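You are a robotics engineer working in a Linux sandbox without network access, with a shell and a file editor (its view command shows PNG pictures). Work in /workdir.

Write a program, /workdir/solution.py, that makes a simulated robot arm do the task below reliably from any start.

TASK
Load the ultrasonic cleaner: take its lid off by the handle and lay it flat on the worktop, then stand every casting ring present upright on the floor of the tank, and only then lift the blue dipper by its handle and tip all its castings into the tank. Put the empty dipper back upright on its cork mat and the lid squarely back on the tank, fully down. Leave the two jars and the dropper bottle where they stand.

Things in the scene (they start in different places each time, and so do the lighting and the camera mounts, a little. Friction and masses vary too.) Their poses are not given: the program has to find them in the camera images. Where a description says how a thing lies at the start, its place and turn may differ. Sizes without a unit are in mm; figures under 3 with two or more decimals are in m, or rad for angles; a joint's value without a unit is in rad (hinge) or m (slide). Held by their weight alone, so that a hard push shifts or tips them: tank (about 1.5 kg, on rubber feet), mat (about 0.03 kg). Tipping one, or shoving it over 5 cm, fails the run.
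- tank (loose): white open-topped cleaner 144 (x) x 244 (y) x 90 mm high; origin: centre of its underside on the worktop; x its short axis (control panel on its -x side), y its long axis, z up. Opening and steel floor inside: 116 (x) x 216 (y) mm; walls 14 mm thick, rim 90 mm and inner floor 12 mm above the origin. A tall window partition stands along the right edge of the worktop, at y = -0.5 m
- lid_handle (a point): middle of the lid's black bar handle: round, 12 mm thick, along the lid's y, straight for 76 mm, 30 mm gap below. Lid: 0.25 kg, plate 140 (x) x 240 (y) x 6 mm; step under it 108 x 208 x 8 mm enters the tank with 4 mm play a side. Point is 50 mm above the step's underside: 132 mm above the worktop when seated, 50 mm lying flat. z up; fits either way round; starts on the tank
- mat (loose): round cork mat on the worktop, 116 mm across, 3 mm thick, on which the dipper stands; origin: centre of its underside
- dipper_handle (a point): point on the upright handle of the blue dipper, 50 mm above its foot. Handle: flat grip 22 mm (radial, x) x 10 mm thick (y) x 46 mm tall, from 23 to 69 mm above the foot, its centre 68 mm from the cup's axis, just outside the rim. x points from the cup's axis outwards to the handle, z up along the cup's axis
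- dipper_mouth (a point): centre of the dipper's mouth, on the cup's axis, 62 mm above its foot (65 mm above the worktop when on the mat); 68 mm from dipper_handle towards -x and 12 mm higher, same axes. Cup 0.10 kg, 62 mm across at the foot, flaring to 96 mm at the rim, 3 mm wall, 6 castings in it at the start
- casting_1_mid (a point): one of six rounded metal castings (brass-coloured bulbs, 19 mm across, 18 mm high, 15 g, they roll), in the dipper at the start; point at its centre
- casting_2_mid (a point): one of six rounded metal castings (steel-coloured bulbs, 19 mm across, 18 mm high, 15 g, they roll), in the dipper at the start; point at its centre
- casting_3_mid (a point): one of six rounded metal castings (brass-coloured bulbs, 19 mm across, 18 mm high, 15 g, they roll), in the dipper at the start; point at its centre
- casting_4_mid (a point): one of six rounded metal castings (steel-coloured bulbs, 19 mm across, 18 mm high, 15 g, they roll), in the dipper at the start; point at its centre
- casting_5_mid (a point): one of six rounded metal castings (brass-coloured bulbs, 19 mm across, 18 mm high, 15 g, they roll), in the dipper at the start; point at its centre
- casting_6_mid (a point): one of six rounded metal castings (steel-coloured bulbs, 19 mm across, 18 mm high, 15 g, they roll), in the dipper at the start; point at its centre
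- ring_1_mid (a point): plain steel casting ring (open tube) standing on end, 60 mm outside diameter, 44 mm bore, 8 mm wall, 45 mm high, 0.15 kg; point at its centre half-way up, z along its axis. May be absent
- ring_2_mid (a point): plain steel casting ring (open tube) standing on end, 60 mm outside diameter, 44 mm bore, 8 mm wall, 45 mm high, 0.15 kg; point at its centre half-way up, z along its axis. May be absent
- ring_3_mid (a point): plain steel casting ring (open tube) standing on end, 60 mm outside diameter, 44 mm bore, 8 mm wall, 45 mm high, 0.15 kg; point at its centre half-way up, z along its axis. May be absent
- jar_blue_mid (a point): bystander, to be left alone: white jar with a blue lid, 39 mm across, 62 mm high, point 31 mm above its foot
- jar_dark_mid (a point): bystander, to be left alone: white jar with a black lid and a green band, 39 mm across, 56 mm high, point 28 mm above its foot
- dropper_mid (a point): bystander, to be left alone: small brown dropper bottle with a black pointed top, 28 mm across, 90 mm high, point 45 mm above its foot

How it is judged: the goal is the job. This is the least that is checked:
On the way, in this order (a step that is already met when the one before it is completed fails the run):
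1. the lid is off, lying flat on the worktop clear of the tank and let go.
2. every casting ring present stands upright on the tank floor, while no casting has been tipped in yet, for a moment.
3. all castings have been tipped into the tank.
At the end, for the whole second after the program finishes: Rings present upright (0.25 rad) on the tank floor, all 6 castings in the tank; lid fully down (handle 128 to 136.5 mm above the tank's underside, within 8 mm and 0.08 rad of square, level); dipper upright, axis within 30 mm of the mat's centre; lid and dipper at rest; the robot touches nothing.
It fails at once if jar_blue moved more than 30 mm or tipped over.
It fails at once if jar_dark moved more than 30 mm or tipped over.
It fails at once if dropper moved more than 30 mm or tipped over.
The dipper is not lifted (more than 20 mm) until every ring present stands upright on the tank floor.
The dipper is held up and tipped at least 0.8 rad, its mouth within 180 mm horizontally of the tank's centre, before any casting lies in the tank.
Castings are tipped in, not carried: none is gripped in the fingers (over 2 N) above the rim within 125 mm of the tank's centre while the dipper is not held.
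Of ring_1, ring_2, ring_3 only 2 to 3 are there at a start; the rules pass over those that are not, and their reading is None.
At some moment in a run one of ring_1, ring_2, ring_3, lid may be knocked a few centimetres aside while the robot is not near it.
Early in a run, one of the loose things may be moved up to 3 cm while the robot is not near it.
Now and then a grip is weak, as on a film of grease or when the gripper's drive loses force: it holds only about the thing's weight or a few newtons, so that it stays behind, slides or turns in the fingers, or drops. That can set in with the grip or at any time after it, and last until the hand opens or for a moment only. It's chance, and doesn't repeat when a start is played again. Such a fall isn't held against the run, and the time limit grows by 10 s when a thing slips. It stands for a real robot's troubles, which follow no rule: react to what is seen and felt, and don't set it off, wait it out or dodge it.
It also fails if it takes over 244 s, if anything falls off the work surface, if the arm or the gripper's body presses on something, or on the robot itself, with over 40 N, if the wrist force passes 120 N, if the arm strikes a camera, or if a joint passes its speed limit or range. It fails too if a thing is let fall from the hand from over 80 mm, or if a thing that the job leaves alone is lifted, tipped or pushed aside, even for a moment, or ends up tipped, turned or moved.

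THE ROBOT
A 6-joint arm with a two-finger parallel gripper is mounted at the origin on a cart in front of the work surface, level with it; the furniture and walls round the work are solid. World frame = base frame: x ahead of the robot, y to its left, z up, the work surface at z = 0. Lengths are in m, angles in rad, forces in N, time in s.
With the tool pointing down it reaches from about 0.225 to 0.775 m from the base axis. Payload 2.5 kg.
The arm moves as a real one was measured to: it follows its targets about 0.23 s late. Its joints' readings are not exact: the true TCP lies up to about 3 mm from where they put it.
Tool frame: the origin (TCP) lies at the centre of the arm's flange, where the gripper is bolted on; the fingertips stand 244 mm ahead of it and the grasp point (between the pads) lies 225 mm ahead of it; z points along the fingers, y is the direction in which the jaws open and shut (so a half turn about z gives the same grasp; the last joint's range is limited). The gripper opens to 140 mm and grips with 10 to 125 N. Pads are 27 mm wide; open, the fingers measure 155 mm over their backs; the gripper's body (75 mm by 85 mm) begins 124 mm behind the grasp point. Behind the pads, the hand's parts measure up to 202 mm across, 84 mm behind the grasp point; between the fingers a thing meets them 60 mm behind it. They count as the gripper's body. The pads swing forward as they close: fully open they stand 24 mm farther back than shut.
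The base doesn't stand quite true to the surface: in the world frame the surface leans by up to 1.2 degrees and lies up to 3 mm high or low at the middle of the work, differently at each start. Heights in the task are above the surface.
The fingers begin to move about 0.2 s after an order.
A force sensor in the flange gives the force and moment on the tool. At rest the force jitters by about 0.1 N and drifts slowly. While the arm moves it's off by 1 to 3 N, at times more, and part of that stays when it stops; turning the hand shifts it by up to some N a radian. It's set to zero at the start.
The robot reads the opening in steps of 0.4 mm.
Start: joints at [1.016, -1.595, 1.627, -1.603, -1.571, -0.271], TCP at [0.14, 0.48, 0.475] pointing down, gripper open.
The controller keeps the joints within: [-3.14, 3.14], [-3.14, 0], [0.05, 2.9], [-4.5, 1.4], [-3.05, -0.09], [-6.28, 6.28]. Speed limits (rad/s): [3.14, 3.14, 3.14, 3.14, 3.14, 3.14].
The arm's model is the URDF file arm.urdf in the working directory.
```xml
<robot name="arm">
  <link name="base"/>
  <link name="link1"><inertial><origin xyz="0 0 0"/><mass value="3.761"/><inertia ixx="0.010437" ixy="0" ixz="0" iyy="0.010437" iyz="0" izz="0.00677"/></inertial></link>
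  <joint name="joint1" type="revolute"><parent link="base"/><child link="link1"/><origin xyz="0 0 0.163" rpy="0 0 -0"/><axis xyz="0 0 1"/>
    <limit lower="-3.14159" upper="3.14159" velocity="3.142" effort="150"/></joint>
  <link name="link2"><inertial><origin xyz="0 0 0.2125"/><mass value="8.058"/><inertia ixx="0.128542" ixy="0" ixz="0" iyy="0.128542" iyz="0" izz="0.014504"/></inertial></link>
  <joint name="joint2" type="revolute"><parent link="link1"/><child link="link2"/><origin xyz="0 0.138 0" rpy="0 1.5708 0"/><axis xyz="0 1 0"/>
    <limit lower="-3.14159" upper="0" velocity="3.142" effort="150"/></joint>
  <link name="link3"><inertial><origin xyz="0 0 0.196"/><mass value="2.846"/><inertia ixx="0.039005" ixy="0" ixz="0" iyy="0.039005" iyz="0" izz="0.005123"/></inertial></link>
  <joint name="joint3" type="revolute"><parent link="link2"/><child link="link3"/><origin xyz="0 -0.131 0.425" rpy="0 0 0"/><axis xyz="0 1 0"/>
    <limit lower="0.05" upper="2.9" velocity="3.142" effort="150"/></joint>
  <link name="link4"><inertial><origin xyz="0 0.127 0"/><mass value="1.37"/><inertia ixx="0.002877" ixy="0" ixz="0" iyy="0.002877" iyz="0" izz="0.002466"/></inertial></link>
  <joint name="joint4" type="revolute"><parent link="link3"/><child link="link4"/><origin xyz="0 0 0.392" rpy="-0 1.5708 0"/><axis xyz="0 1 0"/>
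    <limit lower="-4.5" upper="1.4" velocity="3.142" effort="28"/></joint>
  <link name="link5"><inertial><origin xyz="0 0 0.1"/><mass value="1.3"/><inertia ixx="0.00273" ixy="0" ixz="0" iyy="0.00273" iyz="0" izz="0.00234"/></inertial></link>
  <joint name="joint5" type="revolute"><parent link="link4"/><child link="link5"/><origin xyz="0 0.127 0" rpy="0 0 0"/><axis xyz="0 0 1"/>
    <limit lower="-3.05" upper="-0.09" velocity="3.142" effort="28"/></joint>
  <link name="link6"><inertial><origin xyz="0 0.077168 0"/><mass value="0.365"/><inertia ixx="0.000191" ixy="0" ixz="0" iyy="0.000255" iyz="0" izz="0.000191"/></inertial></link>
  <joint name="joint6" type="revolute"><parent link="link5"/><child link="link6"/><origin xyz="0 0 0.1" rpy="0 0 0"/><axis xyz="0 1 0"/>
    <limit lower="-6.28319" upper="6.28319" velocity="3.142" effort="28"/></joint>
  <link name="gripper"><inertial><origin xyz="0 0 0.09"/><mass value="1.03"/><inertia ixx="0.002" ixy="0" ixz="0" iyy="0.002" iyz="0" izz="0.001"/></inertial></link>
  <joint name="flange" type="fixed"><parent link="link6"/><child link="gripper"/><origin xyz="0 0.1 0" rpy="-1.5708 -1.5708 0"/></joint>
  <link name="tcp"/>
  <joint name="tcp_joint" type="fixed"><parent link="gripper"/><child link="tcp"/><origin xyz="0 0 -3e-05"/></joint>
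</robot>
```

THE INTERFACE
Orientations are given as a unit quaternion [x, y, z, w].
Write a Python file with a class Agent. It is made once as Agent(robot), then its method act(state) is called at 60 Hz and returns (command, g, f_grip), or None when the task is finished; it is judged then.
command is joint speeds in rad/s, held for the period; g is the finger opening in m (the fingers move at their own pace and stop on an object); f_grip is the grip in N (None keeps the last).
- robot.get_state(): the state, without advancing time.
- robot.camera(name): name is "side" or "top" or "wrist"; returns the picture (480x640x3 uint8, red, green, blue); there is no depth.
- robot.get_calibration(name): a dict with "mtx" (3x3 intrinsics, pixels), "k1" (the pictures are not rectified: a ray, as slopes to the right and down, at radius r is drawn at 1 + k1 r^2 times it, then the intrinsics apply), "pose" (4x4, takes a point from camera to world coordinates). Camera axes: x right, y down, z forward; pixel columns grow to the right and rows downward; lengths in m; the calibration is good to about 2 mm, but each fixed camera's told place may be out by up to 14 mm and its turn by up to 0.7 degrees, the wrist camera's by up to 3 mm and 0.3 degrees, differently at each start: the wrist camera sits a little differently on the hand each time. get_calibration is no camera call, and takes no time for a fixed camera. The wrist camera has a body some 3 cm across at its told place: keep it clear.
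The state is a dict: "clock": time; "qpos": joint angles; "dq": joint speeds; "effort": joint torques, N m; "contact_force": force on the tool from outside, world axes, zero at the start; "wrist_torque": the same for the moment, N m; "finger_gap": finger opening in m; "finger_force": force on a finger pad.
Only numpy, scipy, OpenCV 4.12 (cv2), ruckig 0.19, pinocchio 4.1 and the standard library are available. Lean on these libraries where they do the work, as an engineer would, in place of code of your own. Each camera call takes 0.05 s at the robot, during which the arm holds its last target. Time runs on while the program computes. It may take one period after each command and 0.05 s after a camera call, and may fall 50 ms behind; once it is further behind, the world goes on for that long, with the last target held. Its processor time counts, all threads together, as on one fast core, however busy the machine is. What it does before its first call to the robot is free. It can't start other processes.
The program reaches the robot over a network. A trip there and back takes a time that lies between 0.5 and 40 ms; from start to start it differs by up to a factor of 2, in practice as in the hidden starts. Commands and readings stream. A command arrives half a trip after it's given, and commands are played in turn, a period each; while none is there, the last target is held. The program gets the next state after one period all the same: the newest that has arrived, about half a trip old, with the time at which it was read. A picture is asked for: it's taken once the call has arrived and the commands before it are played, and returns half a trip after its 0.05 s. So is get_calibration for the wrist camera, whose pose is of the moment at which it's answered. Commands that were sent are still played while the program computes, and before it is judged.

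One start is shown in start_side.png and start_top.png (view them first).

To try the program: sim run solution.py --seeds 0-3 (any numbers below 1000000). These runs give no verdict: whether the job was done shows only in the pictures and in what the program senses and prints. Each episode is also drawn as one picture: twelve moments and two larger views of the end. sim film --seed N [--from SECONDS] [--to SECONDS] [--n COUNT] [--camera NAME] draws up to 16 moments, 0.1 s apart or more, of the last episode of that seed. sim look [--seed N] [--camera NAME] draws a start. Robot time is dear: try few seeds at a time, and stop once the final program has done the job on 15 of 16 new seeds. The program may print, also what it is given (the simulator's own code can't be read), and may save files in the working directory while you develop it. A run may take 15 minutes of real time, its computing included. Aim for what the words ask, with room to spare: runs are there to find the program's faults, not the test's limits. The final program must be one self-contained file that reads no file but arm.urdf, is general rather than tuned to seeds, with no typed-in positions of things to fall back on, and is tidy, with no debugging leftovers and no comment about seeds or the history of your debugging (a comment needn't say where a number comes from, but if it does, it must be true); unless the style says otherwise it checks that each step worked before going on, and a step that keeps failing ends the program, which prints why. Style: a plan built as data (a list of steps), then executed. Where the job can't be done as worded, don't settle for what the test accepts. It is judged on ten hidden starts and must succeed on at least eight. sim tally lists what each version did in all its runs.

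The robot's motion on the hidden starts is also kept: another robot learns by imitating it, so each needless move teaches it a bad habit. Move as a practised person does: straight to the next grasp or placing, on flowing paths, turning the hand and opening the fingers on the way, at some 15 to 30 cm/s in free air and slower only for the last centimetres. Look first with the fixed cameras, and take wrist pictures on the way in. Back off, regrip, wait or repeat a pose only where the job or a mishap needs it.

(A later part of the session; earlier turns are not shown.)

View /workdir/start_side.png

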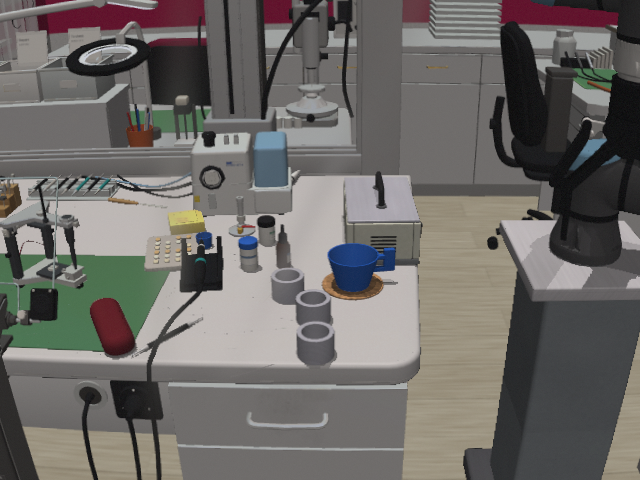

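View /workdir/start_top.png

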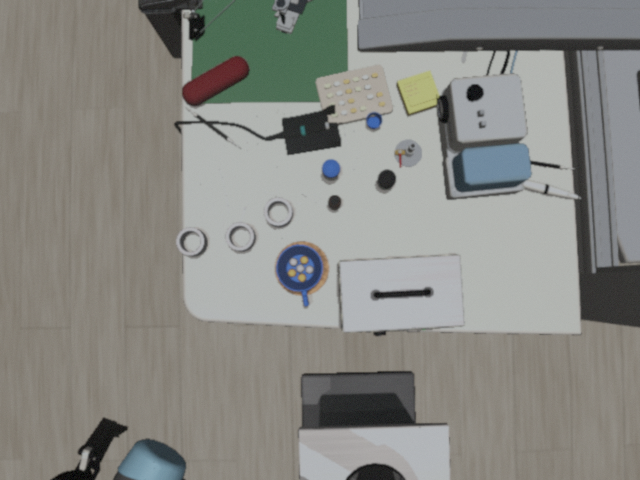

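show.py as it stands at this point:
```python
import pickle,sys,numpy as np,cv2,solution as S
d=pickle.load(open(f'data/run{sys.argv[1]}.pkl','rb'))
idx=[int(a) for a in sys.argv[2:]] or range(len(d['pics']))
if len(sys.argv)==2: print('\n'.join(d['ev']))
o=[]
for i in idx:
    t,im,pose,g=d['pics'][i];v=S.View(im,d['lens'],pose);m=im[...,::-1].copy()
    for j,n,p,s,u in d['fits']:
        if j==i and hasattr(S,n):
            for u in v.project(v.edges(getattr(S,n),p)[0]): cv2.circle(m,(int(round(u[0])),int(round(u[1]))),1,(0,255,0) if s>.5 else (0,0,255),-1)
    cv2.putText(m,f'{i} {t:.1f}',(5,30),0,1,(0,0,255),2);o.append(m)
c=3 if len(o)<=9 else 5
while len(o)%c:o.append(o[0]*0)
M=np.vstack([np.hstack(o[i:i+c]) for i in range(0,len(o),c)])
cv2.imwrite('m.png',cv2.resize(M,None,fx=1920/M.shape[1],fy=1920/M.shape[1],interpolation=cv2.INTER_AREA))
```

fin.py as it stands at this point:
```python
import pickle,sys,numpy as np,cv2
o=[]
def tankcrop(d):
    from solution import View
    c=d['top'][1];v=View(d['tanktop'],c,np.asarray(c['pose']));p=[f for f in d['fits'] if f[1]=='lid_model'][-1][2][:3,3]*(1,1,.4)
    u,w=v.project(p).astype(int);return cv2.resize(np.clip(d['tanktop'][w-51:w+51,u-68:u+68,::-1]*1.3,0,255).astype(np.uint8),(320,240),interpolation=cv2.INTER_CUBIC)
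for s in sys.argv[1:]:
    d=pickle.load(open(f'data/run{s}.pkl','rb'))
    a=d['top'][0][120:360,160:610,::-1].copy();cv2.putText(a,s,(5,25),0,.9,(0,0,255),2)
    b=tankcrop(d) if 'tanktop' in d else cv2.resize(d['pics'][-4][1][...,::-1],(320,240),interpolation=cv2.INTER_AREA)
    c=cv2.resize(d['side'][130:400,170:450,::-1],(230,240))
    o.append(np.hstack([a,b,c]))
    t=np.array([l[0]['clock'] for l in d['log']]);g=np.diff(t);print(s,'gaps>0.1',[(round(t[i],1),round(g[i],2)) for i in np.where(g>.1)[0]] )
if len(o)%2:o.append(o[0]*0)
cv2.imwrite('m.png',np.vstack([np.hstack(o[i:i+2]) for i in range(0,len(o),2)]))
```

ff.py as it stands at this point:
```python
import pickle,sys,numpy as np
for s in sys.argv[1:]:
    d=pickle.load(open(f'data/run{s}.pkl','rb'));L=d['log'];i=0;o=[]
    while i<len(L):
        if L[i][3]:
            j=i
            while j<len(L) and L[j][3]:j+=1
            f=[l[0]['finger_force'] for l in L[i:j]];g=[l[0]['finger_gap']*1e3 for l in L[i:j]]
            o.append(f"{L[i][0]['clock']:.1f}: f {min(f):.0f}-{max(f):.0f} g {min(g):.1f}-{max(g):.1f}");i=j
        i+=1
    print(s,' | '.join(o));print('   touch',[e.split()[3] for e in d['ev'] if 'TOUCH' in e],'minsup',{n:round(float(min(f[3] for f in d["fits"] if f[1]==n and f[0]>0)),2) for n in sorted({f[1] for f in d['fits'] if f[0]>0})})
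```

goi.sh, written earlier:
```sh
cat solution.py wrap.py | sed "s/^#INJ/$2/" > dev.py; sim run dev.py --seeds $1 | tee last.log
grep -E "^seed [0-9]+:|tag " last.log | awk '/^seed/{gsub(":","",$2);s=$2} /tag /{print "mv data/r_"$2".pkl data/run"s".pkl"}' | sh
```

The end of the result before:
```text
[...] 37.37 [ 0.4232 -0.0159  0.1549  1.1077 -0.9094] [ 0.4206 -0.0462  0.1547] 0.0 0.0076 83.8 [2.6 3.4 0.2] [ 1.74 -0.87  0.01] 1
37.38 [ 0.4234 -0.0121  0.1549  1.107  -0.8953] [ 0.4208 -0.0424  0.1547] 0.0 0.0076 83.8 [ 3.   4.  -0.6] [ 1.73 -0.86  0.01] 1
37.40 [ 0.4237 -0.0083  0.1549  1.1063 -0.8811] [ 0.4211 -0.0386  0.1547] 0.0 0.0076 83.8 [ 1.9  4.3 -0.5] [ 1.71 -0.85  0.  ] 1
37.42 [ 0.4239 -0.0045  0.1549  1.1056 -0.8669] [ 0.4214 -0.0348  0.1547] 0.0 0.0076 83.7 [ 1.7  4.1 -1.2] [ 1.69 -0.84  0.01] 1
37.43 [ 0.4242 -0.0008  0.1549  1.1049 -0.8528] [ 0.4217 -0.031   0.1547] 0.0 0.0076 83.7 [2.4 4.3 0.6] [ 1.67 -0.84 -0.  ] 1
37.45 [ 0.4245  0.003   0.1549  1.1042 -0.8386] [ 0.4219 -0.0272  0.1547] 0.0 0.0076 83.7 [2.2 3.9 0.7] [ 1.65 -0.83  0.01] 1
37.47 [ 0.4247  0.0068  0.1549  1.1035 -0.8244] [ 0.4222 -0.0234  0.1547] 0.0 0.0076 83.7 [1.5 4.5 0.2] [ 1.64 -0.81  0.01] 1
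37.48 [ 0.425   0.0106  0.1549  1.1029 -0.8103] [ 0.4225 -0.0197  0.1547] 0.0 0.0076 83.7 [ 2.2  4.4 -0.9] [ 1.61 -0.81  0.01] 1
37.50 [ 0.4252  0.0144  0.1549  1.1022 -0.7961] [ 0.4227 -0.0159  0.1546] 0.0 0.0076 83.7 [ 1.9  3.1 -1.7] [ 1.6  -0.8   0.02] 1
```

```bash
cd /workdir; sh goi.sh 12 "INJ={'a7d157':[(5,5.6,19,0.0098,10)]}"; sim tally | tail -2; python show.py 12 | grep -E "dipper|TOUCH"|tail -22; python fin.py 12; python ff.py 12
```

```text
seed 12: ran (48.7 s, 0.4 s of it while the program computed)
  peaks (forces smoothed over 0.04 s; joint_speed as a share of its limit): {'wrist_N': 15.44, 'joint_speed': 0.53}
  printed:
    36.0 inject (5, 5.6, 19, 0.0098, 10) [0.4519 0.0725 0.1384]
    Done.
    tag a7d157
seed 12 drawn, picture: /workdir/pics/film_76_12.png
1 run
version 14, dev.py: 1 runs, on seeds 12; peak wrist force 15 N, highest fall 38 mm, largest shift of a thing to be left alone 0 mm
The program as it stands hasn't run.
14.05 TOUCH err -1.2 mm at [0.4939 0.1016 0.0099]
19.89 TOUCH err -0.4 mm at [0.5006 0.038  0.0107]
26.98 TOUCH err 0.0 mm at [ 0.5077 -0.0296  0.011 ]
29.07 pic14 dipper_model [ 0.4153  0.3026 -0.0031] yaw 0.603 lean 0.001 s 0.89
29.66 pic15 dipper_model [ 0.416   0.3026 -0.0033] yaw 0.600 lean 0.002 s 0.93
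30.77 pic16 dipper_model [0.4163 0.3027 0.0108] yaw 0.600 lean 0.003 s 0.89
32.29 pic17 dipper_model [0.4714 0.035  0.1215] yaw 1.012 lean 0.459 s 0.88
34.52 pic18 dipper_model [ 0.4833 -0.0604  0.1352] yaw 1.135 lean 1.786 s 0.79
36.43 pic19 dipper_model [0.4399 0.1434 0.1284] yaw 1.080 lean 0.732 s 0.87
36.68 pic20 dipper_model [0.4346 0.1816 0.1248] yaw 1.072 lean 0.551 s 0.88
36.93 pic21 dipper_model [0.4295 0.2177 0.1221] yaw 1.064 lean 0.382 s 0.88
37.13 pic22 dipper_model [0.4257 0.2468 0.1206] yaw 1.058 lean 0.245 s 0.88
37.24 pic23 dipper_model [0.4237 0.262  0.12  ] yaw 1.054 lean 0.175 s 0.88
37.49 pic24 dipper_model [0.4218 0.2844 0.1197] yaw 1.051 lean 0.060 s 0.88
37.74 pic25 dipper_model [0.4205 0.2957 0.1148] yaw 1.048 lean 0.002 s 0.88
37.99 pic26 dipper_model [0.4193 0.2981 0.0786] yaw 1.046 lean 0.003 s 0.88
38.30 pic27 dipper_model [0.4185 0.2978 0.0219] yaw 1.046 lean 0.003 s 0.88
38.55 pic28 dipper_model [0.4186 0.2977 0.0006] yaw 1.046 lean 0.003 s 0.88
38.80 pic29 dipper_model [ 0.419   0.2979 -0.0014] yaw 1.046 lean 0.004 s 0.88
38.83 TOUCH err 0.8 mm at [ 0.4192  0.298  -0.0021]
39.53 pic30 dipper_model [ 0.4194  0.2984 -0.0021] yaw 1.040 lean 0.015 s 0.92
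46.17 TOUCH err -3.5 mm at [0.5013 0.0329 0.0805]
12 gaps>0.1 [(np.float64(0.0), np.float64(0.52))]
12 4.2: f 49-50 g 9.2-9.2 | 11.2: f 41-41 g 58.3-58.3 | 16.8: f 41-41 g 57.9-57.9 | 23.3: f 41-42 g 56.7-56.7 | 30.4: f 5-84 g 7.6-10.0 | 43.0: f 21-56 g 9.2-10.8
   touch ['-4.0', '-1.2', '-0.4', '0.0', '0.8', '-3.5'] minsup {'dipper_model': 0.79, 'lid_model': 0.81, 'mat_model': 0.96, 'ring_model': 0.22, 'tank_model': 0.62}
```

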